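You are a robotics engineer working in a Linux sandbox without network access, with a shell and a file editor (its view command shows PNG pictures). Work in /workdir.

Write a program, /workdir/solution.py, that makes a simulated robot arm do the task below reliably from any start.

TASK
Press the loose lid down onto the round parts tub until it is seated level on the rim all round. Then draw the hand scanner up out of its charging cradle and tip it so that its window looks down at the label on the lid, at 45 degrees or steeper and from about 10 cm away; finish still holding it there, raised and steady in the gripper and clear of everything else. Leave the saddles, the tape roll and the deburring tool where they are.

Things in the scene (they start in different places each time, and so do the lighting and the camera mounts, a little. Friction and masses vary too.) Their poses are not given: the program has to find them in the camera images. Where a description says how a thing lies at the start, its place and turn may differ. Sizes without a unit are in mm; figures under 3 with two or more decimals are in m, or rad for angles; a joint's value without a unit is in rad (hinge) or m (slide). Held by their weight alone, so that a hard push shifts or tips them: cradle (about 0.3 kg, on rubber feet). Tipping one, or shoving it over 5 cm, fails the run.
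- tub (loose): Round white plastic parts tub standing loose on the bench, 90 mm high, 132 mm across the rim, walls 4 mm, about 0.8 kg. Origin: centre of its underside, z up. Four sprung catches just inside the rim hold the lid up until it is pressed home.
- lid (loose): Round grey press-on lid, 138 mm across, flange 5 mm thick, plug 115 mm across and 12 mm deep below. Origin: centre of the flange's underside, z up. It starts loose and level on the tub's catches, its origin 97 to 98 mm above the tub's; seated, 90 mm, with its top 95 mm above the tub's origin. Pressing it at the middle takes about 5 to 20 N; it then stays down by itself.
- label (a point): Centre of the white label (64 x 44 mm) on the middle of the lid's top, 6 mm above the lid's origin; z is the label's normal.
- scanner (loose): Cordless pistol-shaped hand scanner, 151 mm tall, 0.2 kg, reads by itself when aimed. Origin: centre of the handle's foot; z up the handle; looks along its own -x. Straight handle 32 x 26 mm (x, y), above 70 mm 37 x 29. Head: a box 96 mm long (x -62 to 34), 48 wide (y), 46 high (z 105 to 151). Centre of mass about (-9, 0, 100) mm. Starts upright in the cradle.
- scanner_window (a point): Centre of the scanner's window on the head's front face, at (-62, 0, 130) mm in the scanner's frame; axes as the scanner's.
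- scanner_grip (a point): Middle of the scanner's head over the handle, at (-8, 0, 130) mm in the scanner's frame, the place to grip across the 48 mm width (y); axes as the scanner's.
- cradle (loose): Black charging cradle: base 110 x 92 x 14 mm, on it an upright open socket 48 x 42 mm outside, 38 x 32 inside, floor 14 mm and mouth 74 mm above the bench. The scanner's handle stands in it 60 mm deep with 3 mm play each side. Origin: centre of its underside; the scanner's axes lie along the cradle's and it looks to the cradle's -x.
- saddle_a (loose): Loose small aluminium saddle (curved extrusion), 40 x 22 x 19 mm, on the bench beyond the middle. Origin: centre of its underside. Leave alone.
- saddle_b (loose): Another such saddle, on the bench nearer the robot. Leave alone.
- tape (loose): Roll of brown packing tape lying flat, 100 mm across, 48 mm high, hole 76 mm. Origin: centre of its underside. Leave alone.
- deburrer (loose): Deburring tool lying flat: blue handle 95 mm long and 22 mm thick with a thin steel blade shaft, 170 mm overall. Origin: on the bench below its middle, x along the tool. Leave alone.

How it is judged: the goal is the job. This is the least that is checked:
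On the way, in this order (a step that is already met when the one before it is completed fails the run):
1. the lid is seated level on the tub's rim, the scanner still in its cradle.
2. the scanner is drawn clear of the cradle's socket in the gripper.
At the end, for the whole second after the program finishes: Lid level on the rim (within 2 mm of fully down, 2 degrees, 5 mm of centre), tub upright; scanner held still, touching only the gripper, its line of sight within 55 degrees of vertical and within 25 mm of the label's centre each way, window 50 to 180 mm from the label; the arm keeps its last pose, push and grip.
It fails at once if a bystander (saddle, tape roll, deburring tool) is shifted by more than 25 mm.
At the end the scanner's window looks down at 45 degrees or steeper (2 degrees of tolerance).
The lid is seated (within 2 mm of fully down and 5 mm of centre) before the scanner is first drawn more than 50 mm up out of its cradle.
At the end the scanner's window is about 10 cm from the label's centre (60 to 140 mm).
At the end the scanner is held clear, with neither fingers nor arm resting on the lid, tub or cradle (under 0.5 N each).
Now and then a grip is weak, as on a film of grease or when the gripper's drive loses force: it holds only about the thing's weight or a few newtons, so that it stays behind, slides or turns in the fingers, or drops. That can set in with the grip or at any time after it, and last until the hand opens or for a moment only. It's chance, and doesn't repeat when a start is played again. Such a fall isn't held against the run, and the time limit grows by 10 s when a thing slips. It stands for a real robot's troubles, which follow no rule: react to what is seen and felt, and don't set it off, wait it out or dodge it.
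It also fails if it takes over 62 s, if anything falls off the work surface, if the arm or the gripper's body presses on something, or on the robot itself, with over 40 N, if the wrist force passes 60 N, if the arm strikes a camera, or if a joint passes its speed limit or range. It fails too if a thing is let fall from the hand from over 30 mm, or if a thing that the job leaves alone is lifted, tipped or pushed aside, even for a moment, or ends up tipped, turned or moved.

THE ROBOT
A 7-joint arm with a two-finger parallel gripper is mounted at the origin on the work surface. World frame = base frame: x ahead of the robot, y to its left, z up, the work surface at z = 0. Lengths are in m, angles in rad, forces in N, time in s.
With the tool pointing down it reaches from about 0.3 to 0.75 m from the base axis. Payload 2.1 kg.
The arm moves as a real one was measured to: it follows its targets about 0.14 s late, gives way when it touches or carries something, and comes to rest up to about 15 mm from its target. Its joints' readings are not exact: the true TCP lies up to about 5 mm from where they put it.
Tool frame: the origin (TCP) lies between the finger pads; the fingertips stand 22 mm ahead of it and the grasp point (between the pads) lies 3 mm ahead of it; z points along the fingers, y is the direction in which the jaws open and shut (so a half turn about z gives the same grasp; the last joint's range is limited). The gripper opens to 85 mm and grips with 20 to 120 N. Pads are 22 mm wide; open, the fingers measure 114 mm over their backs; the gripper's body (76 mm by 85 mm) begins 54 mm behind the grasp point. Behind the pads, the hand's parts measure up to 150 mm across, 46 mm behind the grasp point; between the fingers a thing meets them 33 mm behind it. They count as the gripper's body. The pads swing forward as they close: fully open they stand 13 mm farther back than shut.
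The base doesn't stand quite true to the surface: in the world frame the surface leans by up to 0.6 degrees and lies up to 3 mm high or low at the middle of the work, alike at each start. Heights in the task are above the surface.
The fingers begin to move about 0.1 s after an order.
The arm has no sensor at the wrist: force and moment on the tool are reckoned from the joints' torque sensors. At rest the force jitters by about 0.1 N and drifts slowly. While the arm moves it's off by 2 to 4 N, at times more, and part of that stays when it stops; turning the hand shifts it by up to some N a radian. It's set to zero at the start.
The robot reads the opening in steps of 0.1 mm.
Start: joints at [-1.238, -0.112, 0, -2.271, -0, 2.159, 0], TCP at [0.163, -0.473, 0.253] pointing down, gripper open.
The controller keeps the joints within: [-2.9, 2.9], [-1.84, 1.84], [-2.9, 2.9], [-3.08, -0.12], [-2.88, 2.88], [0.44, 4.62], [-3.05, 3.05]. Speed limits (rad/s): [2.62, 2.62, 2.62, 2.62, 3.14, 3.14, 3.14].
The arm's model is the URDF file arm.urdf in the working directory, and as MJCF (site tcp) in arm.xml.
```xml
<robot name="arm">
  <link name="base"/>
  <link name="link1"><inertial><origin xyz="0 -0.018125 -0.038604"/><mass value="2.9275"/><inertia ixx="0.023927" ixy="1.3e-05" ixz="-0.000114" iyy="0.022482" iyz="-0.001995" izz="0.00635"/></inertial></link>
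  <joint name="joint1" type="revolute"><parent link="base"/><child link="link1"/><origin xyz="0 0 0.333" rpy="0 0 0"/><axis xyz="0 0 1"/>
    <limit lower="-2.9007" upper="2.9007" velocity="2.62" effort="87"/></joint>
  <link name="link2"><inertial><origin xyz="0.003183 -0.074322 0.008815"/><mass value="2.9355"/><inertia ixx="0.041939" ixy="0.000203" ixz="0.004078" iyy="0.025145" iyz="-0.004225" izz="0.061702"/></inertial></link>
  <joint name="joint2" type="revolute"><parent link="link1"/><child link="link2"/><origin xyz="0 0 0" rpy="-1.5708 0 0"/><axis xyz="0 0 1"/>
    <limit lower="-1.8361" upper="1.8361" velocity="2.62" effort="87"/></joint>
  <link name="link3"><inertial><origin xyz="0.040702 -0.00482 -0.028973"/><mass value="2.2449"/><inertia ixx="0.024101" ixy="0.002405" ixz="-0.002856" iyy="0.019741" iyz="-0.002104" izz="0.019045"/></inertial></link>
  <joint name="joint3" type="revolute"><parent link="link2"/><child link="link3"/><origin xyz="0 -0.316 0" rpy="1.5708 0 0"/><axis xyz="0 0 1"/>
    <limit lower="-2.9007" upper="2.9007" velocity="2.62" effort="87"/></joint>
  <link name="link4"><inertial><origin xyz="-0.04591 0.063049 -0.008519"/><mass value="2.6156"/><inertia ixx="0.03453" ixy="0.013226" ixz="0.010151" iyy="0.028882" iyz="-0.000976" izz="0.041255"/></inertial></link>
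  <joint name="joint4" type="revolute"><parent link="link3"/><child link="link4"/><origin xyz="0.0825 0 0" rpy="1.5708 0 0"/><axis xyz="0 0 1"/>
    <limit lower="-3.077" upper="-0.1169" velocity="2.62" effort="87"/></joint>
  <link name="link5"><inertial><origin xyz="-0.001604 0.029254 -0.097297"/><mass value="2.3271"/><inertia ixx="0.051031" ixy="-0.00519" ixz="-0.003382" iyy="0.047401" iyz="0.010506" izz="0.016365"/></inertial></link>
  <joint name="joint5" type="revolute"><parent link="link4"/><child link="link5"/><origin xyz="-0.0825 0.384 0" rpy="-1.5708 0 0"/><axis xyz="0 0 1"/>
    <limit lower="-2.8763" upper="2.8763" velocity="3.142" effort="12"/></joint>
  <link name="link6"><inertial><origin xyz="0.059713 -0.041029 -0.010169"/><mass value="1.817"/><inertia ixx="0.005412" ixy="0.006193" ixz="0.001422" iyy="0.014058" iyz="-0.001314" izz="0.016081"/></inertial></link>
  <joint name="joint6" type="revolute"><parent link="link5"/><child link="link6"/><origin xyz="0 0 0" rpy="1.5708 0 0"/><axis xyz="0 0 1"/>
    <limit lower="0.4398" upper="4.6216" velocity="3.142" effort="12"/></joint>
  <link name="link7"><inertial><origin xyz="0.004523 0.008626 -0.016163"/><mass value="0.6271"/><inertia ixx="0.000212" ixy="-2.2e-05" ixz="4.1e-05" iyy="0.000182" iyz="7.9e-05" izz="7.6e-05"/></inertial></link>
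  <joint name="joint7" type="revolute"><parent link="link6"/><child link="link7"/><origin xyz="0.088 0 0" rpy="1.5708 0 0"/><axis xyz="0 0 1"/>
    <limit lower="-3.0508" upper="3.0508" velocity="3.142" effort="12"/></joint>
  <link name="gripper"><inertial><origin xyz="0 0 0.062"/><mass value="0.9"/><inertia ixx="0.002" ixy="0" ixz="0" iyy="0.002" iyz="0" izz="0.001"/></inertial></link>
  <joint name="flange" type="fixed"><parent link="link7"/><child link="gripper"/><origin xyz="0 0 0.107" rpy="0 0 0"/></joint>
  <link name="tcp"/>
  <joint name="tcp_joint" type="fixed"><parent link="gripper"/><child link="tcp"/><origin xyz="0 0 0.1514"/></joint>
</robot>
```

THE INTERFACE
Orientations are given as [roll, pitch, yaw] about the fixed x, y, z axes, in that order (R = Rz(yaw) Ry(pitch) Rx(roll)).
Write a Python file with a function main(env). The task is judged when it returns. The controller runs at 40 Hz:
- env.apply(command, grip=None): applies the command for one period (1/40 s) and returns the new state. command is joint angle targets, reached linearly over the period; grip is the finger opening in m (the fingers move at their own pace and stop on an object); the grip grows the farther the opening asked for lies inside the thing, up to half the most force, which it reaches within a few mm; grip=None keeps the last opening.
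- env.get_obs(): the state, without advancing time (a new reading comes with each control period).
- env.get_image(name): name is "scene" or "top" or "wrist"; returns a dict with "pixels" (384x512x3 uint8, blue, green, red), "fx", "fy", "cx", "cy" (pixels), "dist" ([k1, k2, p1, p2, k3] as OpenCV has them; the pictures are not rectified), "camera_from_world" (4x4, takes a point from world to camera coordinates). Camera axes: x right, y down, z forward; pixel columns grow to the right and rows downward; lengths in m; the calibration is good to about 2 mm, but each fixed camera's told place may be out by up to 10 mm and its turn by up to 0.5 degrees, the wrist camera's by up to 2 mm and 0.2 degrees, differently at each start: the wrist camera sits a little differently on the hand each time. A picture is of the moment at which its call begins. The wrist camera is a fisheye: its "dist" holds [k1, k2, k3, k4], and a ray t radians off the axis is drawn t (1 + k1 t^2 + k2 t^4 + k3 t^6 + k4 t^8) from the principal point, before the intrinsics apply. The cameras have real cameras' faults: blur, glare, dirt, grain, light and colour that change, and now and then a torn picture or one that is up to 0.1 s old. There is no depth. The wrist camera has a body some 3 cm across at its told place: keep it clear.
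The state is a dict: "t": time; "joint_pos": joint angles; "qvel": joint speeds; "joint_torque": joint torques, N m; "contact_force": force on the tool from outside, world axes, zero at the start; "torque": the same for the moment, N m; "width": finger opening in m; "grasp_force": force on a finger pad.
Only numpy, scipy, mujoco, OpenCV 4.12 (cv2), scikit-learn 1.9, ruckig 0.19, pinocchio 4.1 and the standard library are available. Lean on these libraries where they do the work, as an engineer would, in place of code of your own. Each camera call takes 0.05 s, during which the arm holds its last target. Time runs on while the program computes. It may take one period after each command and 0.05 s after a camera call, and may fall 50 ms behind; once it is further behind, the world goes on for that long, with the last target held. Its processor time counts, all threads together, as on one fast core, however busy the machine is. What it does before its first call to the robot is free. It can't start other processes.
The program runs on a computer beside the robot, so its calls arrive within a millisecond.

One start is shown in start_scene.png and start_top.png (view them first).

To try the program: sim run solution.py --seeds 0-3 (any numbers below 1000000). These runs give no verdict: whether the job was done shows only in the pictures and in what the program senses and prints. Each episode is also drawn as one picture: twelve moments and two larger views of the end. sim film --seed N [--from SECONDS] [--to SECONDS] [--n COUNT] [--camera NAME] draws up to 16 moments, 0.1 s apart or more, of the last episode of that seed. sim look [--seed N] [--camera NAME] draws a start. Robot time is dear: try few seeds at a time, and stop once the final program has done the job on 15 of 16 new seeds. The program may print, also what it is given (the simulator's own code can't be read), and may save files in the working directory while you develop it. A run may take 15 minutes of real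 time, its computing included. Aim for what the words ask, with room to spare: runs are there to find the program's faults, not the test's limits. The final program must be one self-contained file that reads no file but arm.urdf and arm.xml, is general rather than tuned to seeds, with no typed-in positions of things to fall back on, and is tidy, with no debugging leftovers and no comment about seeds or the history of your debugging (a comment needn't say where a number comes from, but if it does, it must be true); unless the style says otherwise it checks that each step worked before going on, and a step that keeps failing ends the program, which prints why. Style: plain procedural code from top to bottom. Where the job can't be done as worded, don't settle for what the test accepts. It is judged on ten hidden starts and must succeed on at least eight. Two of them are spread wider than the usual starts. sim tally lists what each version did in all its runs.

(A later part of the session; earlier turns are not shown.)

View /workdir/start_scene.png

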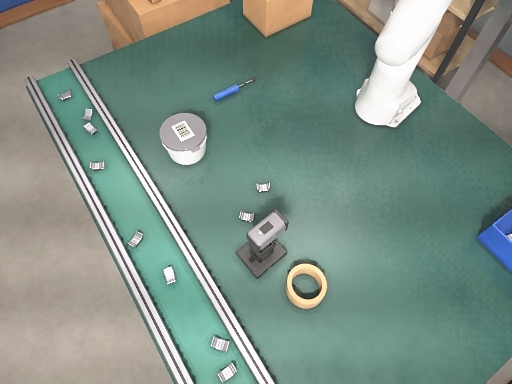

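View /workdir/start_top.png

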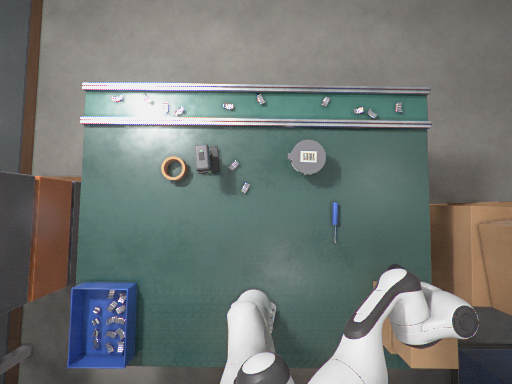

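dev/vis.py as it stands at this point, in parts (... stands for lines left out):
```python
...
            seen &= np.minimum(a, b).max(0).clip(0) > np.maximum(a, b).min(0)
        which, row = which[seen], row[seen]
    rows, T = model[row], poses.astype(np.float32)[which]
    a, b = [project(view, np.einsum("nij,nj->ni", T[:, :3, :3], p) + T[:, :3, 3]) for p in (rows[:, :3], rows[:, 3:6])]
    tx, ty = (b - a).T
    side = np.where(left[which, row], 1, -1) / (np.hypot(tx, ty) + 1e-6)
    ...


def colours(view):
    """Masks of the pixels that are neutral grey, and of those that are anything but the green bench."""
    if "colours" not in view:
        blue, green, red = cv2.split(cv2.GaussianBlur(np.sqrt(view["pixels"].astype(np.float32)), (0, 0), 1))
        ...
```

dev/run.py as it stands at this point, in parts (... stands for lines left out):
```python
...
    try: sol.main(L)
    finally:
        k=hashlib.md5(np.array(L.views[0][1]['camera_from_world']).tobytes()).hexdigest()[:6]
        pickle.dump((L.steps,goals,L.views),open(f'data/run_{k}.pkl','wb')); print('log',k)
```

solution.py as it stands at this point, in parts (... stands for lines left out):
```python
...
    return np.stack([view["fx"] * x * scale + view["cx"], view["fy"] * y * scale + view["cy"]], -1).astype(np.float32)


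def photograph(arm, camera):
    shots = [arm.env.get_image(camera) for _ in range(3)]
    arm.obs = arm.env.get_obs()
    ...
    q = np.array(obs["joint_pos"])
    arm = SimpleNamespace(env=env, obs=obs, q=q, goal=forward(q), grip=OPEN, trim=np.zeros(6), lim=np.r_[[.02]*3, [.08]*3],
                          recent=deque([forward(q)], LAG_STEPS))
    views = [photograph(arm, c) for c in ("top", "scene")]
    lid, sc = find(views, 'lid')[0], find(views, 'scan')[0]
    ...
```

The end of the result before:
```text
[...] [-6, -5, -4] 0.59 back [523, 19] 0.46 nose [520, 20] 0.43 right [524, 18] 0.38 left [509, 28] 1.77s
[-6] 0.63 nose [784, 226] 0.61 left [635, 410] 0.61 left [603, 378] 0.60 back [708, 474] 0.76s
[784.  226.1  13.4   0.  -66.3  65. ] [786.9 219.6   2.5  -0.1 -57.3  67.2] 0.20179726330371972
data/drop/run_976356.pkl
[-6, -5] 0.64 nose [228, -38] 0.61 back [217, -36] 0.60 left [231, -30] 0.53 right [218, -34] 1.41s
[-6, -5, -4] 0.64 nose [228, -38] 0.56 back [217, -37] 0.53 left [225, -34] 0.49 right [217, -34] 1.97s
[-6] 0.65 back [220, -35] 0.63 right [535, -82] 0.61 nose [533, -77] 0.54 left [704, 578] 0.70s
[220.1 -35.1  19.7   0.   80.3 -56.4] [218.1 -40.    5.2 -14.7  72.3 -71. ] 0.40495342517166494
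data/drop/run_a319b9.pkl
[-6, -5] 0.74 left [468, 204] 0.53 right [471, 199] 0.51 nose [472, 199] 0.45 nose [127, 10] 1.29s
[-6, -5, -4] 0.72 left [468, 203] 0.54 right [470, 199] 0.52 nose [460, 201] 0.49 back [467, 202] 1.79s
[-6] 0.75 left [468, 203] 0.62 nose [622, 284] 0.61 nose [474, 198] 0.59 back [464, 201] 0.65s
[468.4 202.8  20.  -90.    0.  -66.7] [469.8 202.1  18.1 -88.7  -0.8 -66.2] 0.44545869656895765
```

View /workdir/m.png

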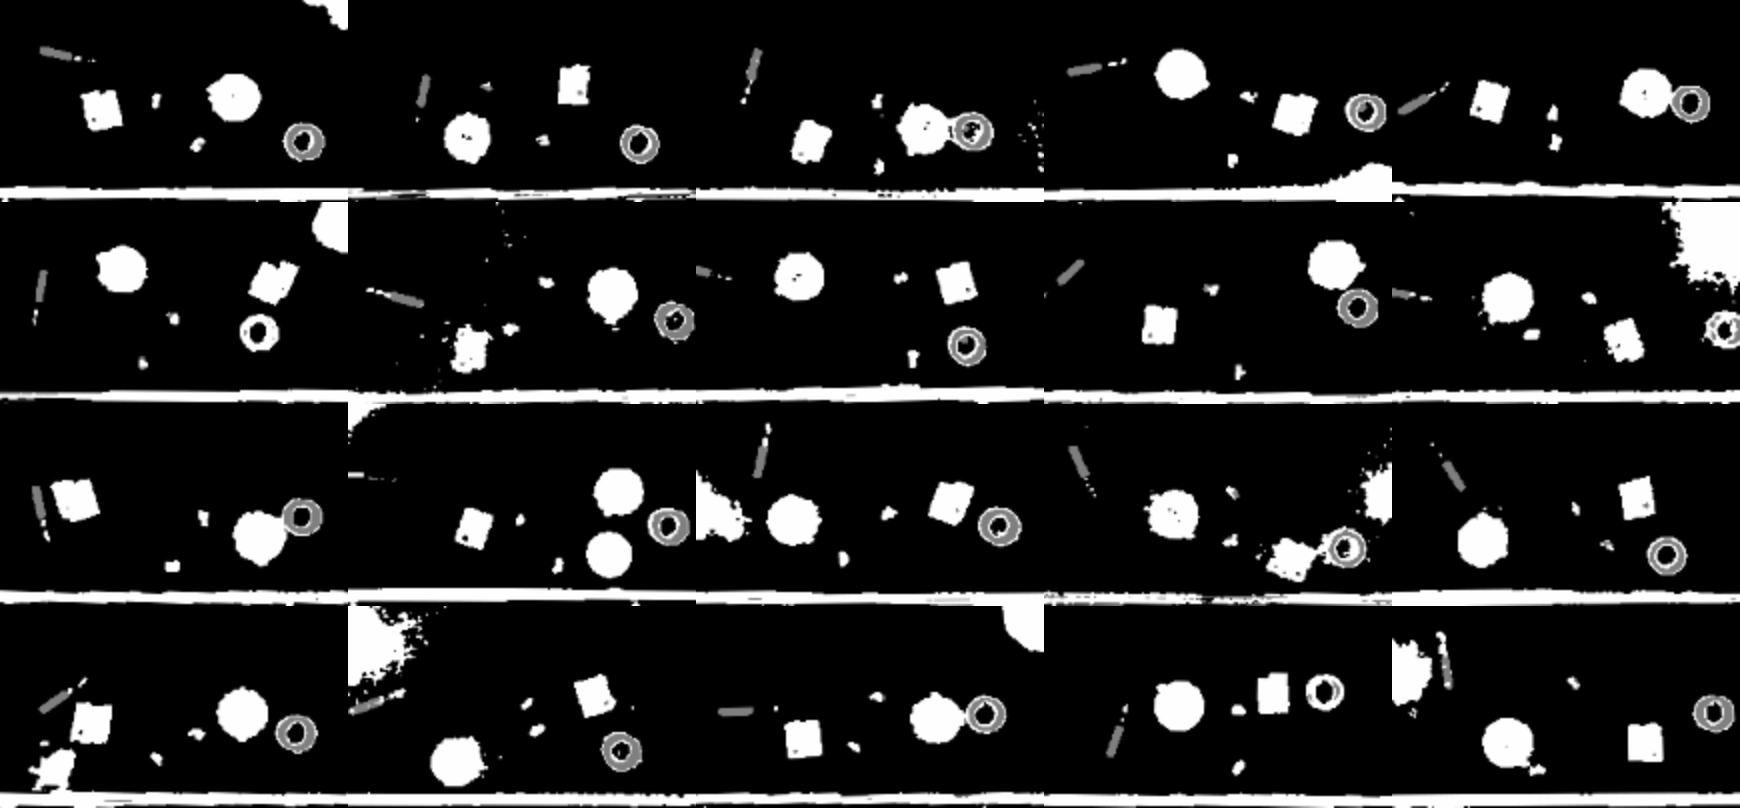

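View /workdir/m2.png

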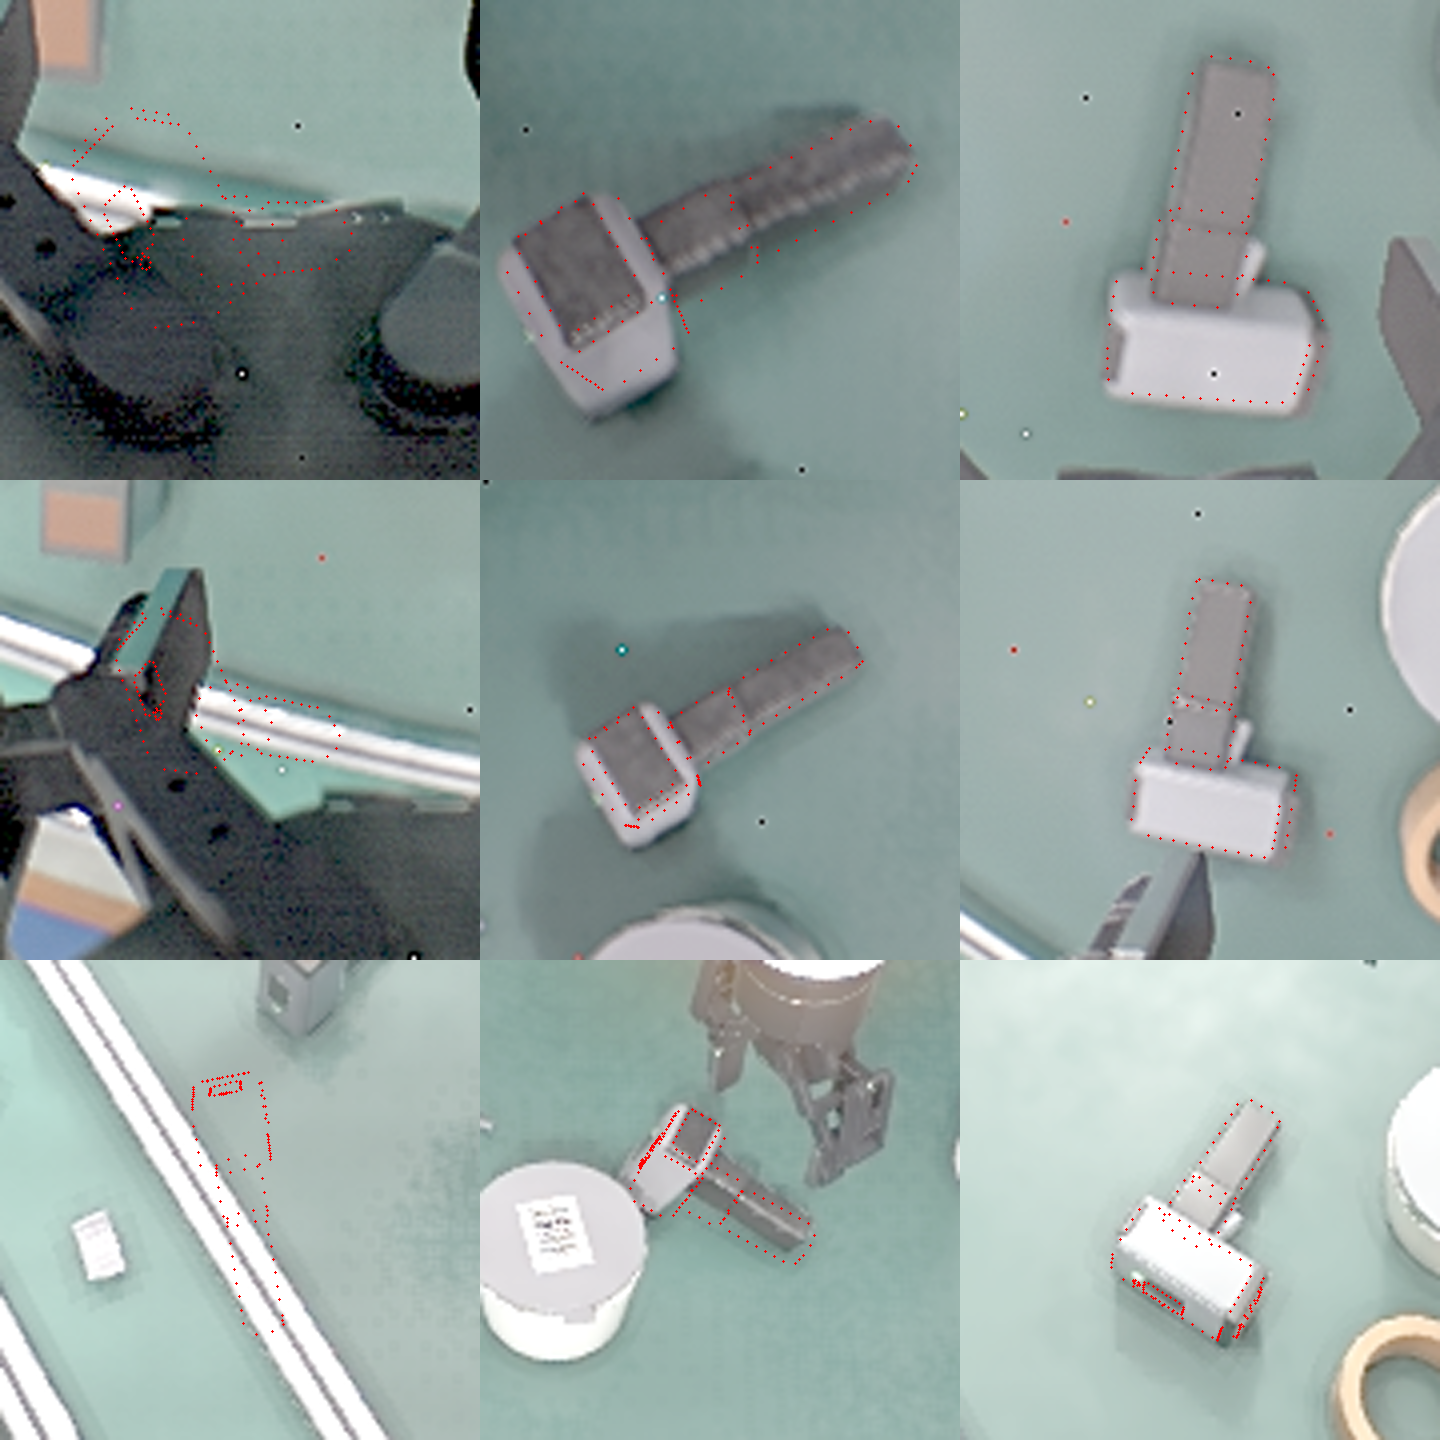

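```bash
cd /workdir; cat > solution.py <<'E'
"""Seat the lid on the tub, then draw the scanner from its cradle and aim it at the lid's label.

Things are found by matching edge models to the pictures: roughly with the fixed cameras, then closely with the wrist
camera. Poses are 4x4 matrices. `held` is the scanner's pose in the tool frame. `arm` carries the state of the motion
and `bench` what is known of the scene. A step that cannot be made to work raises RuntimeError with the reason.
"""
import itertools
from collections import deque
from types import SimpleNamespace

import cv2
import mujoco
import numpy as np
from numpy.linalg import inv, norm
from scipy.ndimage import distance_transform_edt, maximum_filter, uniform_filter
from scipy.optimize import differential_evolution
from scipy.spatial.distance import cdist
from scipy.spatial.transform import Rotation

cv2.setNumThreads(1)

# Arm and gripper
MODEL = mujoco.MjModel.from_xml_path("arm.xml")
DATA = mujoco.MjData(MODEL)
DT = 1 / 40
LAG_STEPS = 7
JOINT_SPEED = 2.0
POSTURE = np.array([0, 0, 0, -2.1, 0, 2.3, 0])
POSTURE_WEIGHT = np.diag(1e-6 * np.array([1, 1, 36, 1, 4, 1, 1]))
JOINT_STIFFNESS = np.diag([40, 30, 50, 25, 35, 25, 10])   # with the next line, a rough model of how the arm gives way
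TOOL_STIFFNESS = np.diag([400, 400, 400, 15, 15, 15])
TRIM_LIMIT = np.array([0.02, 0.02, 0.02, 0.08, 0.08, 0.08])
TRIM_ALL, TRIM_SIDEWAYS, TRIM_NONE = np.ones(6), np.array([1, 1, 0, 1, 1, 1]), np.zeros(6)
OPEN, SHUT = 0.085, 0.0
FINGERTIP, GRASP_POINT = 0.022, 0.003
HAND_OUTLINE = np.array([(x, side * y, z) for side in (-1, 1) for x, y, z in (
    (-11, 43, 22), (11, 43, 22), (-11, 57, 9), (11, 57, 9), (-15, 75, -35), (15, 75, -35), (-38, 30, -51), (38, 30, -51))]) / 1000
FIRM_GRIP = 25.0
PALM_ROW, FINGER_ROW = 298, 243   # wrist picture rows at which the palm and the fingertips begin

# Task
LID_LOOSE, LID_SEATED, LID_RADIUS = 0.1025, 0.095, 0.069
SEATED_DROP = 0.006
PRESS_FORCES = (26, 32, 38)
CRADLE_FLOOR, CRADLE_TOP = 0.014, 0.074
TRAVEL_HEIGHT, CARRY_CLEARANCE = 0.23, 0.125
AIM_ANGLE, AIM_DISTANCE, MOST_TOOL_TILT = np.radians(56), 0.10, np.radians(78)

# Scanner: head, neck and handle as boxes (low corner, high corner), and points inside it
BOXES = np.array([[(-62, -24, 105), (34, 24, 151)], [(-18.5, -14.5, 70), (18.5, 14.5, 105)],
                  [(-16, -13, 0), (16, 13, 70)]]) / 1000
CORNERS = np.array([corner for box in BOXES for corner in itertools.product(*box.T)])
CORE = np.array([(x, y, 128) for x in (-50, -26, -2, 22) for y in (-12, 12)] + [(0, 0, z) for z in range(12, 100, 12)]) / 1000
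HEAD = np.array([-0.014, 0, 0.128])
WINDOW = np.array([-0.062, 0, 0.130])

# Ways the scanner can rest: (roll, pitch, height of its support), and where to grip it then: (point, jaw axis)
RESTS = {"cradle": (0, 0, CRADLE_FLOOR), "foot": (0, 0, 0), "nose": (0, -1.158, 0), "back": (0, 1.401, 0),
         "left side": (-np.pi / 2, 0, 0), "right side": (np.pi / 2, 0, 0)}
UPRIGHT_GRIPS = [((-0.008, 0, 0.130), 1)]
SIDE_GRIPS = [((0, 0, 0.080), 0), ((-0.044, 0, 0.128), 2), ((0, 0, 0.050), 0)]
GRIPS = {"cradle": UPRIGHT_GRIPS, "foot": UPRIGHT_GRIPS, "nose": [((0.016, 0, 0.125), 1)],
         "back": [((-0.043, 0, 0.125), 1)], "left side": SIDE_GRIPS, "right side": SIDE_GRIPS}

# Grid over the part of the bench that the arm can reach
CELL = 0.006
CELLS = np.stack(np.meshgrid(np.arange(0.15, 0.8, CELL), np.arange(-0.52, 0.52, CELL), [0.0], indexing="ij"), -1)[:, :, 0]
FULL_TURN = np.arange(24) * np.pi / 12


# ---------------------------------------------------------------- geometry

def pose(x=0.0, y=0.0, z=0.0, roll=0.0, pitch=0.0, yaw=0.0):
    """One pose, or a stack of poses if the arguments are arrays."""
    v = np.stack(np.broadcast_arrays(x, y, z, roll, pitch, yaw), -1).astype(float)
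    T = np.tile(np.eye(4), v.shape[:-1] + (1, 1))
    T[..., :3, :3] = Rotation.from_euler("xyz", v[..., 3:]).as_matrix()
    T[..., :3, 3] = v[..., :3]
    return T


DOWN = pose(roll=np.pi)


def transform(T, points):
    return np.asarray(points) @ T[:3, :3].T + T[:3, 3]


def pose_error(goal, T):
    return np.r_[goal[:3, 3] - T[:3, 3], Rotation.from_matrix(goal[:3, :3] @ T[:3, :3].T).as_rotvec()]


def displaced(T, twist):
    moved = T.copy()
    moved[:3, 3] += twist[:3]
    moved[:3, :3] = Rotation.from_rotvec(twist[3:]).as_matrix() @ T[:3, :3]
    return moved


def at_height(T, z):
    return pose(z=z - T[2, 3]) @ T


def to_polar(T):
    """Tool pose as radius, bearing, height, and roll, pitch, yaw away from pointing down on that bearing."""
    bearing = np.arctan2(T[1, 3], T[0, 3])
    turn = Rotation.from_matrix((pose(yaw=-bearing) @ T @ DOWN)[:3, :3]).as_euler("xyz")
    return np.r_[norm(T[:2, 3]), bearing, T[2, 3], turn]


def from_polar(radius, bearing, z, roll=0.0, pitch=0.0, yaw=0.0):
    return pose(yaw=bearing) @ pose(radius, 0, z, roll, pitch, yaw) @ DOWN


def lowest_point(scanner):
    return transform(scanner, CORNERS)[:, 2].min()


def resting(name, rolled=0.0):
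    """The scanner resting in the named way, with the middle of its head over the origin."""
    roll, pitch, support = RESTS[name]
    T = pose(roll=rolled) @ pose(roll=roll, pitch=pitch) @ pose(*-HEAD)
    return pose(z=support - lowest_point(T)) @ T


def cells_near(point, radius):
    return norm(CELLS[..., :2] - point[:2], axis=-1) < radius


# ---------------------------------------------------------------- arm motion

def forward(q):
    DATA.qpos[:] = q
    mujoco.mj_kinematics(MODEL, DATA)
    T = np.eye(4)
    T[:3, :3], T[:3, 3] = DATA.site_xmat[0].reshape(3, 3), DATA.site_xpos[0]
    return T


def jacobian(q):
    forward(q)
    mujoco.mj_comPos(MODEL, DATA)
    J = np.zeros((6, 7))
    mujoco.mj_jacSite(MODEL, DATA, J[:3], J[3:], 0)
    return J


def inverse(goal, q, iterations):
    """Damped least squares from q, with a light pull towards a comfortable posture."""
    for _ in range(iterations):
        J = jacobian(q)
        dq = np.linalg.solve(J.T @ J + POSTURE_WEIGHT + 1e-3 * np.eye(7),
                             J.T @ pose_error(goal, forward(q)) + POSTURE_WEIGHT @ (POSTURE - q))
        q = q + dq / max(1, np.abs(dq).max() / 0.2)
    return q


def reachable(arm, goals, margin):
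    """Whether the tool can pass through the goals with every joint that far inside its range."""
    q, low, high = arm.q, *MODEL.jnt_range.T
    for a, b in itertools.pairwise(map(to_polar, [arm.goal, *goals])):
        for waypoint in np.linspace(a, b, 2 + int(np.abs(b - a).max() / 0.15))[1:]:
            T = from_polar(*waypoint)
            q = inverse(T, q, 8)
            if norm(pose_error(T, forward(q))) > 0.004 or min((q - low).min(), (high - q).min()) < margin:
                return False
    return True


def tool_pose(arm):
    return forward(arm.obs["joint_pos"])


def step(arm, goal, trim):
    """One control period. While the tool moves slowly, an integrator trims out the arm's sag and friction."""
    arm.goal = goal
    arm.recent.append(goal)
    pace = norm(goal[:3, 3] - arm.recent[0][:3, 3]) / (LAG_STEPS * DT)
    gain = 3.0 / (1 + (pace / 0.06) ** 2)
    arm.trim = np.clip(arm.trim + gain * DT * trim * pose_error(arm.recent[0], tool_pose(arm)), -TRIM_LIMIT, TRIM_LIMIT)
    dq = inverse(displaced(goal, arm.trim), arm.q, 3) - arm.q
    low, high = MODEL.jnt_range.T
    arm.q = np.clip(arm.q + dq / max(1, np.abs(dq).max() / (JOINT_SPEED * DT)), low + 0.03, high - 0.03)
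    arm.obs = arm.env.apply(arm.q, arm.grip)


def move(arm, goal, speed=0.33, trim=TRIM_ALL):
    """A minimum-jerk move that swings round the base."""
    if not reachable(arm, [goal], 0.04):
        raise RuntimeError(f"the arm cannot reach {goal[:3, 3].round(3)}")
    start = to_polar(arm.goal)
    change = to_polar(goal) - start
    distance, angle = norm(change[:3] * (1, start[0], 1)), norm(change[3:])
    duration = max(0.3, 3.2 * np.sqrt(distance), 1.2 * np.sqrt(angle), distance / speed, angle / 0.75)
    for s in np.linspace(0, 1, int(duration / DT) + 1)[1:]:
        step(arm, from_polar(*(start + change * s ** 3 * (10 - 15 * s + 6 * s * s))), trim)


def hold(arm, seconds):
    for _ in range(round(seconds / DT)):
        step(arm, arm.goal, TRIM_NONE)


def settle(arm, patience):
    for i in range(round(patience / DT)):
        step(arm, arm.goal, TRIM_ALL)
        error = pose_error(arm.goal, tool_pose(arm))
        if i > LAG_STEPS and norm(error[:3]) < 0.0015 and norm(error[3:]) < 0.012:
            break
    hold(arm, 0.2)


def route(arm, goal, height):
    """Waypoints to the goal that cross the bench no lower than the given height."""
    ends = [arm.goal, goal]
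    return [at_height(T, height) for T in ends if T[2, 3] < height - 0.012] + [goal]


def travel(arm, goal, height=TRAVEL_HEIGHT, speed=0.33):
    for waypoint in route(arm, goal, height):
        move(arm, waypoint, speed)


def handiest_heading(arm, spot, tool):
    """Put a tool pose, given about the origin, at the spot, turned about the vertical to suit the arm. The wrist has
    most room when the tool leans across the arm's plane."""
    def awkwardness(T):
        lean = T[:2, 2] @ T[:2, 3] / norm(T[:2, 3])
        return 4 * abs(lean) + 0.4 * norm((to_polar(T) - to_polar(arm.goal))[3:]) + 4 * norm(T[:2, 3] - arm.goal[:2, 3])

    for T in sorted(pose(*spot[:2], yaw=FULL_TURN) @ tool, key=awkwardness):
        if reachable(arm, [T], 0.15):
            return T
    raise RuntimeError(f"the arm cannot hold the scanner at {spot[:2].round(3)}")


# ---------------------------------------------------------------- edge models

# How the left side of an edge looks against its right: weights of (brighter, less green, merely different)
BRIGHTER, GREYER, REDDER, GREENER = (1, 0, 0), (0, 0.5, 0.5), (0, 1, 0), (0, -1, 0)


def edge(a, b, face, look, spacing, right_face=(0, 0, 0)):
    """Rows of (point, next point, normals of the faces to left and right, look) along the edge a-b, given in mm.
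    A marking on a face has no right face."""
    a, b = np.array(a, float), np.array(b, float)
    count = max(1, round(norm(b - a) / spacing))
    points = a + np.outer(0.05 + 0.9 * (np.arange(count) + 0.5) / count, b - a)
    ahead = points + (b - a) / norm(b - a)
    return np.c_[points / 1000, ahead / 1000, np.tile(np.r_[face, right_face, look], (count, 1))].astype(np.float32)


def outline(corners, face, look, spacing):
    return np.vstack([edge(a, b, face, look, spacing) for a, b in zip(corners, np.roll(corners, -1, 0))])


def circle(x, z, radius, count):
    return [(x + radius * np.cos(a), radius * np.sin(a), z) for a in np.arange(count) * 2 * np.pi / count]


def box_edges(box, rounding, spacing):
    middle, half = 500 * (box[1] + box[0]), 500 * (box[1] - box[0])
    rows = []
    for left, right in itertools.combinations(np.vstack([np.eye(3), -np.eye(3)]), 2):
        along = np.cross(left, right) * (half - 2 * rounding)
        if along.any():
            centre = middle + (left + right) * (half - rounding)
            rows.append(edge(centre - along, centre + along, left, GREYER, spacing, right))
    return np.vstack(rows)


UP = (0, 0, 1)
RIM = outline(circle(0, 0, 1000 * LID_RADIUS, 48), UP, GREYER, 10)
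LID = np.vstack([RIM, outline([(-32, -22, 1), (32, -22, 1), (32, 22, 1), (-32, 22, 1)], UP, BRIGHTER, 6)])
SCANNER = np.vstack([
    box_edges(BOXES[0], 2.5, 9), box_edges(BOXES[1], 1, 12), box_edges(BOXES[2], 1, 9),
    outline([(-25, 10, 151), (5, 10, 151), (5, -10, 151), (-25, -10, 151)], UP, BRIGHTER, 4),               # dark panel
    outline(circle(10, 152, 3, 8), UP, GREENER, 4),                                                         # lamp
    edge((-52.5, 19, 150.5), (-52.5, -19, 150.5), UP, BRIGHTER, 4),                                         # dark nose
    edge((-52.5, -23, 146), (-52.5, -23, 110), (0, -1, 0), BRIGHTER, 6),
    edge((-52.5, 23, 110), (-52.5, 23, 146), (0, 1, 0), BRIGHTER, 6),
    outline([(-62, 19.5, 115), (-62, -19.5, 115), (-62, -19.5, 142), (-62, 19.5, 142)], (-1, 0, 0), REDDER, 6),   # window
    outline([(34, 19, 113), (34, -19, 113), (34, -19, 143), (34, 19, 143)], (1, 0, 0), BRIGHTER, 6)])       # dark end cap


# ---------------------------------------------------------------- vision

def photograph(arm, camera, shift=(0, 0, 0), hidden_row=PALM_ROW):
    """The median of three pictures, which outvotes a torn or stale one. shift corrects the camera's told place."""
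    shots = [arm.env.get_image(camera) for _ in range(3)]
    arm.obs = arm.env.get_obs()
    return dict(shots[-1], pixels=np.sort([s["pixels"] for s in shots], axis=0)[1],
                camera_from_world=shots[-1]["camera_from_world"] @ pose(*shift),
                hidden_row=hidden_row if camera == "wrist" else len(shots[-1]["pixels"]))


def project(view, points):
    k = view["dist"]
    x, y, z = np.moveaxis(transform(view["camera_from_world"].astype(np.float32), points), -1, 0)
    if len(k) == 4:
        r = np.hypot(x, y) + 1e-9
        t = np.arctan2(r, z)
        scale = t * np.polyval(np.float32([*k[::-1], 1]), t * t) / r
    else:
        scale = np.polyval(np.float32([k[4], k[1], k[0], 1]), np.minimum((x * x + y * y) / (z * z), 0.8)) / z
    return np.stack([view["fx"] * x * scale + view["cx"], view["fy"] * y * scale + view["cy"]], -1).astype(np.float32)


def sample(view, image, points):
    return cv2.remap(image, project(view, points), None, cv2.INTER_LINEAR)


def gradients(view, blur):
    """Per pixel: the direction of rising brightness, that of fading green, and the doubled direction of any edge."""
    if blur not in view:
        image = cv2.GaussianBlur(np.sqrt(cv2.medianBlur(view["pixels"], 3).astype(np.float32)), (0, 0), blur)
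        gx, gy = [cv2.split(cv2.Sobel(image, -1, *order, scale=blur / 8)) for order in ((1, 0), (0, 1))]
        xx, yy, xy = [sum(p * q for p, q in zip(a, b)) / 3 for a, b in ((gx, gx), (gy, gy), (gx, gy))]
        size = np.sqrt(xx + yy) + 1e-6
        rx, ry = gx[2] - gx[1], gy[2] - gy[1]
        bright, grey, plain = 3 * (size + 0.15), np.hypot(rx, ry) + 0.1, size * (size + 0.15)
        view[blur] = cv2.merge([sum(gx) / bright, sum(gy) / bright, rx / grey, ry / grey, (xx - yy) / plain, 2 * xy / plain])
        view[blur][view["hidden_row"]:] = 0
    return view[blur]


def colours(view):
    """Masks of the pixels that are neutral grey, and of those that are anything but the green bench."""
    if "colours" not in view:
        blue, green, red = cv2.split(cv2.GaussianBlur(np.sqrt(view["pixels"].astype(np.float32)), (0, 0), 1))
        shown = np.ones_like(green)
        shown[view["hidden_row"]:] = 0
        middle = CELLS[16:-16:2, 20:-20:2]
        seen = sample(view, shown, middle) > 0.99
        tint, cast = [np.median(sample(view, channel, middle)[seen]) for channel in (green - red, blue - green)]
        faded, bluish, brown = green - red < 0.5 * tint, blue - green > cast + tint, blue - red < cast - 0.8 * tint
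        shiny = green > np.sqrt(cv2.medianBlur(view["pixels"][..., 1], 21).astype(np.float32)) + 1.5
        view["colours"] = shown * (faded & ~brown), shown * (faded | bluish | shiny)
    return view["colours"]


def grey_share(view, height, size):
    """For each cell, how much of its neighbourhood at that height looks grey."""
    return uniform_filter(sample(view, colours(view)[0], CELLS + (0, 0, height)), size)


def unhidden(points, eyes):
    """Whether each point of the scanner can be seen from its eye past the scanner's own boxes."""
    points, seen = points.T, True
    ray = 1 / (eyes.T - points + 1e-9)
    for low, high in BOXES[..., None].astype(np.float32):
        a, b = (low + 0.002 - points) * ray, (high - 0.002 - points) * ray
        seen = seen & (np.minimum(a, b).max(0).clip(0) > np.maximum(a, b).min(0))
    return seen


def edge_score(view, blur, model, poses):
    """How well the model's visible edges lie on the picture's, for each pose: about 0 by chance, 1 at best."""
    eyes = inv(view["camera_from_world"] @ poses)[:, :3, 3].astype(np.float32)
    left, right = [eyes @ n.T > (model[:, :3] * n).sum(1) for n in (model[:, 6:9], model[:, 9:12])]
    which, row = np.nonzero(left != right)
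    if model is SCANNER:
        seen = unhidden(model[row, :3], eyes[which])
        which, row = which[seen], row[seen]
    rows, T = model[row], poses.astype(np.float32)[which]
    a, b = [project(view, np.einsum("nij,nj->ni", T[:, :3, :3], p) + T[:, :3, 3]) for p in (rows[:, :3], rows[:, 3:6])]
    tx, ty = (b - a).T
    side = np.where(left[which, row], 1, -1) / (np.hypot(tx, ty) + 1e-6)
    nx, ny = ty * side, -tx * side
    padded = np.resize(a, (len(a) // 1000 + 1, 1000, 2))
    g = cv2.remap(gradients(view, blur), padded, None, cv2.INTER_LINEAR).reshape(-1, 6)[:len(a)].T
    match = (rows[:, 12] * (g[0] * nx + g[1] * ny) + rows[:, 13] * (g[2] * nx + g[3] * ny)
             + rows[:, 14] * (g[4] * (nx * nx - ny * ny) + g[5] * 2 * nx * ny))
    return np.bincount(which, match, len(poses)) / (np.bincount(which, minlength=len(poses)) + 10)


def fit(views, model, guess, reach, pivot=(0, 0, 0), axes=np.eye(4)):
    """The best pose near the guess, and its score. reach bounds the change in x, y, z, roll, pitch and yaw, along the
    given axes and about the model's pivot point."""
    frame = axes.copy()
    frame[:3, 3] = transform(guess, pivot)
    reach, local = np.array(reach, float), inv(frame) @ guess
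    population = reach * np.random.default_rng(0).uniform(-1, 1, (70, 6))
    population[:25] *= np.linspace(0, 0.3, 25)[:, None]
    near = population[:15].copy()
    for blur in (2.0, 1.0):
        result = differential_evolution(
            lambda x: -np.mean([edge_score(v, blur, model, frame @ pose(*x) @ local) for v in views], 0),
            np.c_[-reach, reach], init=population, maxiter=22, tol=0.002, mutation=(0.4, 0.9), recombination=0.9,
            polish=False, vectorized=True, updating="deferred", seed=0)
        population = 0.8 * result.population + 0.2 * population
        population[:16] = np.vstack([near, result.x])
    return frame @ pose(*result.x) @ local, -result.fun


def search_lid(views):
    """The lid's rough pose from the fixed cameras, which may disagree by a few cells, and its score."""
    total = np.zeros(CELLS.shape[:2])
    for view in views:
        scores = np.zeros_like(total)
        likely = grey_share(view, LID_LOOSE, 13) > 0.5
        if likely.any():
            scores[likely] = edge_score(view, 1.0, RIM, pose(*CELLS[likely, :2].T, LID_LOOSE))
        total += (0.8 * maximum_filter(scores, 7) + 0.2 * scores) / len(views)
    return pose(*CELLS.reshape(-1, 3)[total.argmax(), :2], LID_LOOSE), total.max()


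def greyness(views, poses):
    core = CORE @ poses[:, :3, :3].swapaxes(1, 2) + poses[:, None, :3, 3]
    return np.mean([sample(v, colours(v)[0], core).mean(1) for v in views], 0)


def scanner_score(views, blur, poses):
    return np.mean([edge_score(v, blur, SCANNER, poses) for v in views], 0) + 0.3 * greyness(views, poses)


def search_scanner(views, rests, allowed, yaws, refine):
    """The likeliest (rest, pose, score) of the scanner with its head over an allowed cell."""
    rough = []
    for rest in rests:
        T = resting(rest)
        cover = np.mean([grey_share(v, transform(T, HEAD)[2], 7) for v in views], 0)[::2, ::2][allowed[::2, ::2]]
        cells = CELLS[::2, ::2][allowed[::2, ::2]][np.argsort(-cover)[:250]]
        poses = pose(*np.repeat(cells[:, :2], len(yaws), 0).T, yaw=np.tile(yaws, len(cells))) @ T
        poses = poses[np.argsort(-greyness(views, poses))[:800]]
        scores = scanner_score(views, 1.5, poses)
        for _ in range(2):
            best = poses[scores.argmax()]
            rough.append((rest, best, scores.max()))
            scores[norm(poses[:, :2, 3] - best[:2, 3], axis=1) < 0.04] = -1
    refined = []
    for rest, T, _ in sorted(rough, key=lambda found: -found[2])[:refine]:
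        T, _ = fit(views, SCANNER, T, (0.015, 0.015, 0.004, 0, 0, 0.3), HEAD)
        refined.append((rest, T, scanner_score(views, 1.0, T[None])[0]))
    return max(refined, key=lambda found: found[2])


# ---------------------------------------------------------------- the lid

def view_lid(arm, lid, reach):
    radius, bearing = to_polar(lid @ DOWN)[:2]
    travel(arm, from_polar(radius + 0.04, bearing, TRAVEL_HEIGHT - 0.01))
    settle(arm, 0.4)
    view = photograph(arm, "wrist")
    lid, _ = fit([view], RIM, lid, (reach, reach, 0.012, 0, 0, 0))
    turned = lid @ pose(yaw=np.arange(0, np.pi, 0.1))
    return fit([view], LID, turned[edge_score(view, 2.0, LID, turned).argmax()], (0.002, 0.002, 0.004, 0, 0, 0.1))


def survey_bench(arm):
    """Find the lid, line up the fixed cameras on it, then find the scanner and map what else lies about."""
    for _ in range(3):
        views = {camera: photograph(arm, camera) for camera in ("top", "scene")}
        lid, score = search_lid(list(views.values()))
        if score > 0.2:
            lid, score = view_lid(arm, lid, 0.035)
            if score > 0.4:
                break
    else:
        raise RuntimeError("the lid was not found")
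    shifts = {}
    for camera, view in views.items():
        shifts[camera] = fit([view], RIM, lid, (0.035, 0.035, 0, 0, 0, 0))[0][:3, 3] - lid[:3, 3]
        view["camera_from_world"] = view["camera_from_world"] @ pose(*shifts[camera])
    _, scanner, _ = search_scanner(list(views.values()), ["cradle"], ~cells_near(lid[:3, 3], 0.12), np.arange(-1.2, 1.3, 0.3), 2)
    top, scene = [sample(v, colours(v)[1], CELLS + (0, 0, 0.01)) > 0.4 for v in views.values()]
    heights = 0.05 * (top & maximum_filter(scene, 5))
    heights[cells_near(scanner[:3, 3], 0.032)] = CRADLE_TOP
    heights[cells_near(lid[:3, 3], LID_RADIUS + CELL)] = LID_SEATED
    return SimpleNamespace(lid=lid, shifts=shifts, heights=heights), scanner


def press(arm, top, force):
    """Push straight down on a surface. The arm gives way on a slant, which would drag the lid aside and jam it, so the
    target leads along that slant and yields to any sideways force."""
    start, free = arm.goal, []
    for _ in range(80):
        step(arm, pose(z=-0.03 * DT) @ arm.goal, TRIM_SIDEWAYS)
        free.append(arm.obs["contact_force"])
        if tool_pose(arm)[2, 3] < top + FINGERTIP + 0.005 or free[-1][2] - free[0][2] > 6:
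            break
    J = jacobian(arm.q)
    lead_per_newton = -(J @ np.linalg.solve(JOINT_STIFFNESS + J.T @ TOOL_STIFFNESS @ J, J.T))[:, 2]
    zero, recent, rate = np.median(free, 0), deque([0.0], 4), 18
    for _ in range(round((force + 20) / rate / DT)):
        felt = arm.obs["contact_force"] - zero
        recent.append(felt[2])
        if min(recent) > force - 3:
            break
        yielding = 0.002 * np.r_[np.clip(felt[:2], -5, 5), 0, 0, 0, 0]
        step(arm, displaced(arm.goal, DT * (rate * lead_per_newton + yielding)), TRIM_NONE)
    hold(arm, 0.3)
    move(arm, start, trim=TRIM_NONE)


def seat_lid(arm, bench):
    loose = bench.lid[2, 3]
    arm.grip = SHUT
    for force in PRESS_FORCES:
        radius, bearing, top = to_polar(bench.lid @ DOWN)[:3]
        move(arm, from_polar(radius, bearing, top + FINGERTIP + 0.018))
        settle(arm, 1.0)
        press(arm, top, force)
        move(arm, from_polar(radius + 0.04, bearing, TRAVEL_HEIGHT - 0.01))
        lid, score = view_lid(arm, bench.lid, 0.015)
        if score < 0.4:
            continue
        bench.lid = lid
        print(f"pressed with {force} N: the lid is down by {1000 * (loose - lid[2, 3]):.1f} mm")
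        if loose - lid[2, 3] > SEATED_DROP:
            return
    raise RuntimeError("the lid would not seat")


# ---------------------------------------------------------------- the scanner

def choose_grasp(arm, bench, rest, scanner):
    """The tool pose for gripping the scanner from above that keeps the hand clear of other things."""
    obstacles, heights = CELLS[bench.heights > 0, :2], bench.heights[bench.heights > 0]
    options = []
    for (rank, (point, axis)), sign in itertools.product(enumerate(GRIPS[rest]), (1, -1)):
        jaw = sign * scanner[:3, axis]
        approach = jaw[2] * jaw - UP
        approach /= norm(approach)
        T = np.eye(4)
        T[:3] = np.c_[np.cross(jaw, approach), jaw, approach, transform(scanner, point) - GRASP_POINT * approach]
        T[2, 3] = max(T[2, 3], FINGERTIP + 0.006)
        hand = transform(T, HAND_OUTLINE)
        room = cdist(hand[:, :2], obstacles)[hand[:, 2:] < heights + 0.005].min(initial=0.02)
        camera_sees_markings = -T[:3, 0] @ scanner[:3, :3] @ (-0.5, 0, 1) > 0
        if room > CELL * 0.75:
            options.append((200 * room - rank + camera_sees_markings - 0.3 * abs(to_polar(T)[5]), T))
    for _, T in sorted(options, key=lambda option: -option[0]):
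        if reachable(arm, route(arm, T, TRAVEL_HEIGHT), 0.08):
            return T
    raise RuntimeError("the hand cannot get at the scanner where it lies")


def holding(arm):
    return arm.obs["width"] > 0.02


def firm(arm):
    return holding(arm) and arm.obs["grasp_force"] > FIRM_GRIP


def slip(before, after):
    """How far the scanner slid (m) and turned (rad) between the pads."""
    error = pose_error(inv(after), inv(before))
    return norm(error[:3]), norm(error[3:])


def view_grip(arm, held, sideways=0.001):
    """Where the wrist camera now sees the scanner in the hand, and the picture."""
    view, tool = photograph(arm, "wrist"), tool_pose(arm)
    pivot = transform(inv(held), (0, 0, GRASP_POINT))
    best, score = fit([view], SCANNER, tool @ held, (0.005, sideways, 0.005, 0, 0.08, 0), pivot, tool)
    far, far_score = fit([view], SCANNER, tool @ held, (0.025, sideways, 0.03, 0, 0.8, 0), pivot, tool)
    if far_score > score + 0.03:
        best, score = far, far_score
    better = score > max(0.2, edge_score(view, 1.0, SCANNER, (tool @ held)[None])[0] + 0.02)
    return (inv(tool) @ best if better else held), view


def let_go(arm):
    """Ease the fingers open, so that the scanner settles, and back away."""
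    for opening in arm.obs["width"] + np.linspace(-0.004, 0.004, 16):
        arm.grip = float(np.clip(opening, SHUT, OPEN))
        hold(arm, DT)
    arm.grip = OPEN
    hold(arm, 0.45)
    move(arm, arm.goal @ pose(z=-0.07))


def pick_up(arm, bench, rest, scanner, views):
    """Grip the scanner and lift it clear. Returns held, or None if it is not where it was thought to be."""
    held = inv(choose_grasp(arm, bench, rest, scanner)) @ scanner
    arm.grip = OPEN
    for attempt in range(4):
        above = pose(z=0.08) @ scanner @ inv(held)
        travel(arm, above, TRAVEL_HEIGHT if attempt == 0 else 0)
        settle(arm, 0.6)
        seen, score = fit(views + [photograph(arm, "wrist")], SCANNER, scanner, (0.025, 0.025, 0.01, 0, 0, 0.5), HEAD)
        if score < 0.33:
            return None
        offset, scanner, views = pose_error(seen, scanner), seen, []
        if norm(offset[:2]) > 0.012 or abs(offset[5]) > 0.2:
            continue
        grasp = scanner @ inv(held)
        grasp[2, 3] = max(grasp[2, 3], FINGERTIP + 0.006)
        move(arm, grasp)
        settle(arm, 1.0)
        arm.grip = SHUT
        hold(arm, 0.8)
        stayed_behind = 0
        if firm(arm):
            gripped, _ = view_grip(arm, held, 0.005)
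            move(arm, pose(z=0.025) @ grasp)
            hold(arm, 0.2)
            lifted, _ = view_grip(arm, gripped)
            if firm(arm) and slip(gripped, lifted)[0] < 0.004:
                move(arm, pose(z=CARRY_CLEARANCE - lowest_point(arm.goal @ lifted)) @ arm.goal, 0.15)
                return lifted
            stayed_behind = min(slip(gripped, lifted)[0], 0.025)
        print(f"the grip is weak ({arm.obs['grasp_force']:.0f} N, slid {1000 * stayed_behind:.0f} mm): taking hold again")
        move(arm, pose(z=stayed_behind) @ grasp, trim=TRIM_NONE)
        let_go(arm)
    raise RuntimeError("no firm grip could be had on the scanner")


def aiming_pose(arm, label, held):
    """The tool pose, as upright as may be, that points the window at the label; None if it would lean too far."""
    sight = -(DOWN @ held)[:3, 0]
    axis = np.cross(UP, sight)
    tool = displaced(DOWN, np.r_[0, 0, 0, axis / norm(axis) * (AIM_ANGLE - np.arcsin(-sight[2]))])
    if np.arccos(-tool[2, 2]) > MOST_TOOL_TILT:
        return None
    tool[:3, 3] = (0, 0, label[2]) - transform(tool @ held, WINDOW - (AIM_DISTANCE, 0, 0))
    return handiest_heading(arm, label, tool)


def aim(arm, bench, held):
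    """Point the scanner at the label and check the aim by the wrist camera. Returns (done, held)."""
    gripped, slips = held, 0
    for _ in range(4):
        goal = aiming_pose(arm, transform(bench.lid, (0, 0, 0.001)), held)
        if goal is None or not firm(arm) or slips > 1 or slip(gripped, held)[0] > 0.015:
            return False, held
        move(arm, goal, 0.22)
        settle(arm, 1.2)
        if not holding(arm):
            return False, held
        before, (held, view) = held, view_grip(arm, held)
        slid, turned = slip(before, held)
        if slid > 0.003 or turned > 0.05:
            print(f"the scanner slid {1000 * slid:.0f} mm and turned {np.degrees(turned):.0f} degrees in the fingers")
            slips += 1
            continue
        lid, score = fit([view], LID, bench.lid, (0.02, 0.02, 0.004, 0, 0, 0.15))
        if score > 0.45:
            bench.lid = lid
        hold(arm, DT)
        scanner = tool_pose(arm) @ held
        to_label = transform(inv(scanner) @ bench.lid, (0, 0, 0.001)) - WINDOW
        angle, miss = np.arcsin(scanner[2, 0]), norm(to_label[1:])
        if firm(arm) and miss < 0.01 and abs(angle - AIM_ANGLE) < 0.08 and abs(norm(to_label) - AIM_DISTANCE) < 0.012:
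            print(f"aimed: {np.degrees(angle):.0f} degrees down, {1000 * norm(to_label):.0f} mm from the label, "
                  f"{1000 * miss:.0f} mm off its centre")
            return True, held
    return False, held


def put_down(arm, bench, rest, held):
    """Set the scanner down on a clear part of the bench, to take a new grip. One picked up off its back, with the
    window facing the palm, is set down rolled over so that it ends on its side."""
    room = np.minimum(CELL * distance_transform_edt(bench.heights == 0), 0.16)
    cost = 0.1 * norm(CELLS[..., :2] - arm.goal[:2, 3], axis=-1) - room
    cost[cells_near(np.zeros(2), 0.36) | ~cells_near(np.zeros(2), 0.62)] = np.inf
    spot = CELLS.reshape(-1, 3)[cost.argmin()]
    lying = resting("foot" if rest == "cradle" else rest, 0.8 if rest == "back" else 0)
    held, _ = view_grip(arm, held)
    above = handiest_heading(arm, spot, pose(z=CARRY_CLEARANCE) @ lying @ inv(held))
    target = pose(z=-CARRY_CLEARANCE) @ above @ held
    move(arm, above, 0.22)
    for gap in (0.015, -0.002):
        if holding(arm):
            hold(arm, 0.2)
            held, _ = view_grip(arm, held)
            move(arm, pose(z=gap) @ target @ inv(held), 0.12)
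            settle(arm, 0.6)
    let_go(arm)


def look_closely(arm, bench, centre, radius):
    """How and where the scanner rests near a point: (rest, pose, views), or None."""
    reach, bearing = to_polar(pose(*centre) @ DOWN)[:2]
    travel(arm, from_polar(np.clip(reach + 0.08, 0.35, 0.72), bearing, TRAVEL_HEIGHT + 0.02))
    settle(arm, 0.4)
    close = photograph(arm, "wrist", hidden_row=FINGER_ROW)
    views = [close, photograph(arm, "scene", bench.shifts["scene"])]
    rest, scanner, score = search_scanner(views, RESTS, cells_near(centre, radius), FULL_TURN, 4)
    leaning, _ = fit(views, SCANNER, scanner, (0.012, 0.012, 0.025, 0.35, 0.35, 0.15), HEAD)
    leaning_score = scanner_score(views, 1.0, leaning[None])[0]
    if leaning_score > score + 0.06:
        scanner, score = leaning, leaning_score
    if score < 0.5:
        return None
    print(f"the scanner rests on: {rest}")
    return rest, scanner, [close]


def find_again(arm, bench, likely):
    """Look for the scanner where it is likely to be, if that is known, then over the whole bench from either side."""
    arm.grip = OPEN
    found = None if likely is None else look_closely(arm, bench, likely, 0.13)
    for bearing in (-0.75, 0.9):
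        if found is None:
            travel(arm, from_polar(0.55, bearing, 0.34))
            settle(arm, 0.3)
            views = [photograph(arm, "wrist", hidden_row=FINGER_ROW)] + [photograph(arm, *c) for c in bench.shifts.items()]
            _, scanner, _ = search_scanner(views, RESTS, ~cells_near(bench.lid[:3, 3], 0.06), FULL_TURN, 3)
            found = look_closely(arm, bench, transform(scanner, CORE.mean(0)), 0.08)
    if found is None:
        raise RuntimeError("the scanner was not found")
    return found


def scan_label(arm, bench, scanner):
    rest, views = "cradle", []
    for _ in range(5):
        held, likely = pick_up(arm, bench, rest, scanner, views), None
        if held is not None and rest != "back":
            done, held = aim(arm, bench, held)
            if done:
                return
        if held is not None and holding(arm):
            print("setting the scanner down for a new grip")
            put_down(arm, bench, rest, held)
            likely = transform(arm.goal, (0, 0, 0.07))
        else:
            print("the scanner is not in the hand: looking for it")
        rest, scanner, views = find_again(arm, bench, likely)
    raise RuntimeError("the scanner could not be held steady over the label")


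def main(env):
    obs = env.get_obs()
    q = np.array(obs["joint_pos"])
    arm = SimpleNamespace(env=env, obs=obs, q=q, goal=forward(q), recent=deque([forward(q)], LAG_STEPS),
                          trim=np.zeros(6), grip=OPEN)
    try:
        bench, scanner = survey_bench(arm)
        seat_lid(arm, bench)
        scan_label(arm, bench, scanner)
    except RuntimeError as reason:
        print(f"stopped: {reason}")
E
cat > dev/run.py <<'E'
import sys, pickle, hashlib, numpy as np, importlib.util, traceback
from scipy.spatial.transform import Rotation
np.set_printoptions(precision=4,suppress=True,linewidth=160)
sp=importlib.util.spec_from_file_location('sol','/workdir/solution.py'); sol=importlib.util.module_from_spec(sp); sp.loader.exec_module(sol)
def six(T): return np.r_[T[:3,3]*1e3,Rotation.from_matrix(T[:3,:3]).as_euler('xyz',True)].round(1).tolist()
class Log:
    def __init__(s,env): s.env=env; s.steps=[]; s.views=[]; s.fault=None; s.fits=[]
    def apply(s,c,grip=None):
        if s.fault: grip=s.fault(grip)
        o=s.env.apply(c,grip); s.steps.append((np.array(c),grip,o)); return o
    def get_obs(s): return s.env.get_obs()
    def get_image(s,n): return s.env.get_image(n)
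def main(env,hook=None):
    L=Log(env); goals=[]; O={n:getattr(sol,n) for n in ('photograph','step','fit','view_grip','search_scanner')}
    now=lambda: round(env.get_obs()['t'],1)
    def photograph(arm,cam,*a,**k):
        v=O['photograph'](arm,cam,*a,**k); L.views.append((cam,dict(v),arm.obs)); v['id']=len(L.views)-1; return v
    def step(arm,goal,*a,**k):
        goals.append(goal); return O['step'](arm,goal,*a,**k)
    def fit(views,model,*a,**k):
        r=O['fit'](views,model,*a,**k); c=sys._getframe(1).f_code.co_name
        L.fits.append((c,[v['id'] for v in views],'SCANNER' if model is sol.SCANNER else 'LID',r))
        if c in ('pick_up','aim','look_closely') or (c=='view_lid' and model is sol.LID): print('  .',now(),c,six(r[0]),round(r[1],2))
        return r
    def view_grip(arm,held,*a):
        r=O['view_grip'](arm,held,*a); s=sol.slip(held,r[0])
        print('  .',now(),'grip',six(sol.inv(r[0])),'d %.1f %.1f'%(s[0]*1e3,np.degrees(s[1])),[round(float(f[3][1]),2) for f in L.fits[-2:]],'w %.1f F %.0f'%(arm.obs['width']*1e3,arm.obs['grasp_force'])); return r
    def search_scanner(*a):
        r=O['search_scanner'](*a); print('  .',now(),'search',r[0],six(r[1]),round(r[2],2)); return r
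    for n in O: setattr(sol,n,locals()[n])
    if hook: hook(sol,L)
    try: sol.main(L)
    finally:
        for n in O: setattr(sol,n,O[n])
        k=hashlib.md5(np.array(L.views[0][1]['camera_from_world']).tobytes()).hexdigest()[:6]
        pickle.dump((L.steps,goals,L.views,L.fits),open(f'data/run_{k}.pkl','wb')); print('log',k)
E
python -V; sim run dev/run.py --seeds 9,10
```

```text
Python 3.13.15
seed 9: ran (24.67 s, 1.39 s of it while the program computed)
  peaks (forces smoothed over 0.04 s; joint_speed as a share of its limit): {'wrist_N': 29.22, 'joint_speed': 0.64}
  printed:
      . 3.4 view_lid [479.8, -167.7, 101.6, 0.0, 0.0, 142.8] 0.71
      . 3.8 search cradle [607.7, 163.1, 17.0, 0.0, 0.0, 23.6] 0.78
      . 11.3 view_lid [479.9, -168.1, 94.6, 0.0, 0.0, -37.9] 0.71
    pressed with 26 N: the lid is down by 6.9 mm
      . 14.2 pick_up [607.7, 165.5, 15.8, 0.0, 0.0, 20.3] 0.62
      . 17.3 grip [-9.8, 0.4, 135.6, 180.0, -0.3, 0.0] d 3.2 0.3 [0.64, 0.64] w 47.4 F 62
      . 18.4 grip [-9.8, 0.4, 135.6, 180.0, -0.3, 0.0] d 0.0 0.0 [0.64, 0.64] w 47.4 F 62
      . 23.3 grip [-9.8, 0.4, 135.6, 180.0, -0.3, 0.0] d 0.0 0.0 [0.5, 0.5] w 47.4 F 62
      . 23.3 aim [481.2, -167.2, 95.5, 0.0, 0.0, -38.2] 0.52
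    aimed: 57 degrees down, 100 mm from the label, 2 mm off its centre
    log 8aeb47
seed 10: ran (26.1 s, 1.8 s of it while the program computed)
  peaks (forces smoothed over 0.04 s; joint_speed as a share of its limit): {'wrist_N': 26.32, 'joint_speed': 0.38}
  printed:
      . 4.1 view_lid [585.4, 227.7, 101.0, 0.0, 0.0, 7.5] 0.7
      . 5.0 search cradle [493.4, -285.4, 18.0, 0.0, 0.0, 20.0] 0.75
      . 12.7 view_lid [586.1, 227.9, 94.4, 0.0, 0.0, 7.7] 0.7
    pressed with 26 N: the lid is down by 6.6 mm
      . 16.3 pick_up [491.0, -293.4, 14.6, 0.0, 0.0, 17.7] 0.72
      . 19.0 grip [-6.7, 2.2, 136.5, 180.0, -0.1, 0.0] d 4.4 0.1 [0.74, 0.74] w 47.4 F 62
      . 20.0 grip [-6.7, 2.2, 136.5, 180.0, -0.1, 0.0] d 0.0 0.0 [0.74, 0.74] w 47.4 F 62
      . 24.8 grip [-6.7, 2.2, 136.5, 180.0, -0.1, 0.0] d 0.0 0.0 [0.7, 0.7] w 47.4 F 62
      . 24.8 aim [584.9, 233.8, 96.8, 0.0, 0.0, 8.4] 0.51
    aimed: 56 degrees down, 95 mm from the label, 3 mm off its centre
    log 62ff27
seed 9 drawn, picture: /workdir/pics/film_37_9.png
seed 10 drawn, picture: /workdir/pics/film_37_10.png
2 run
```

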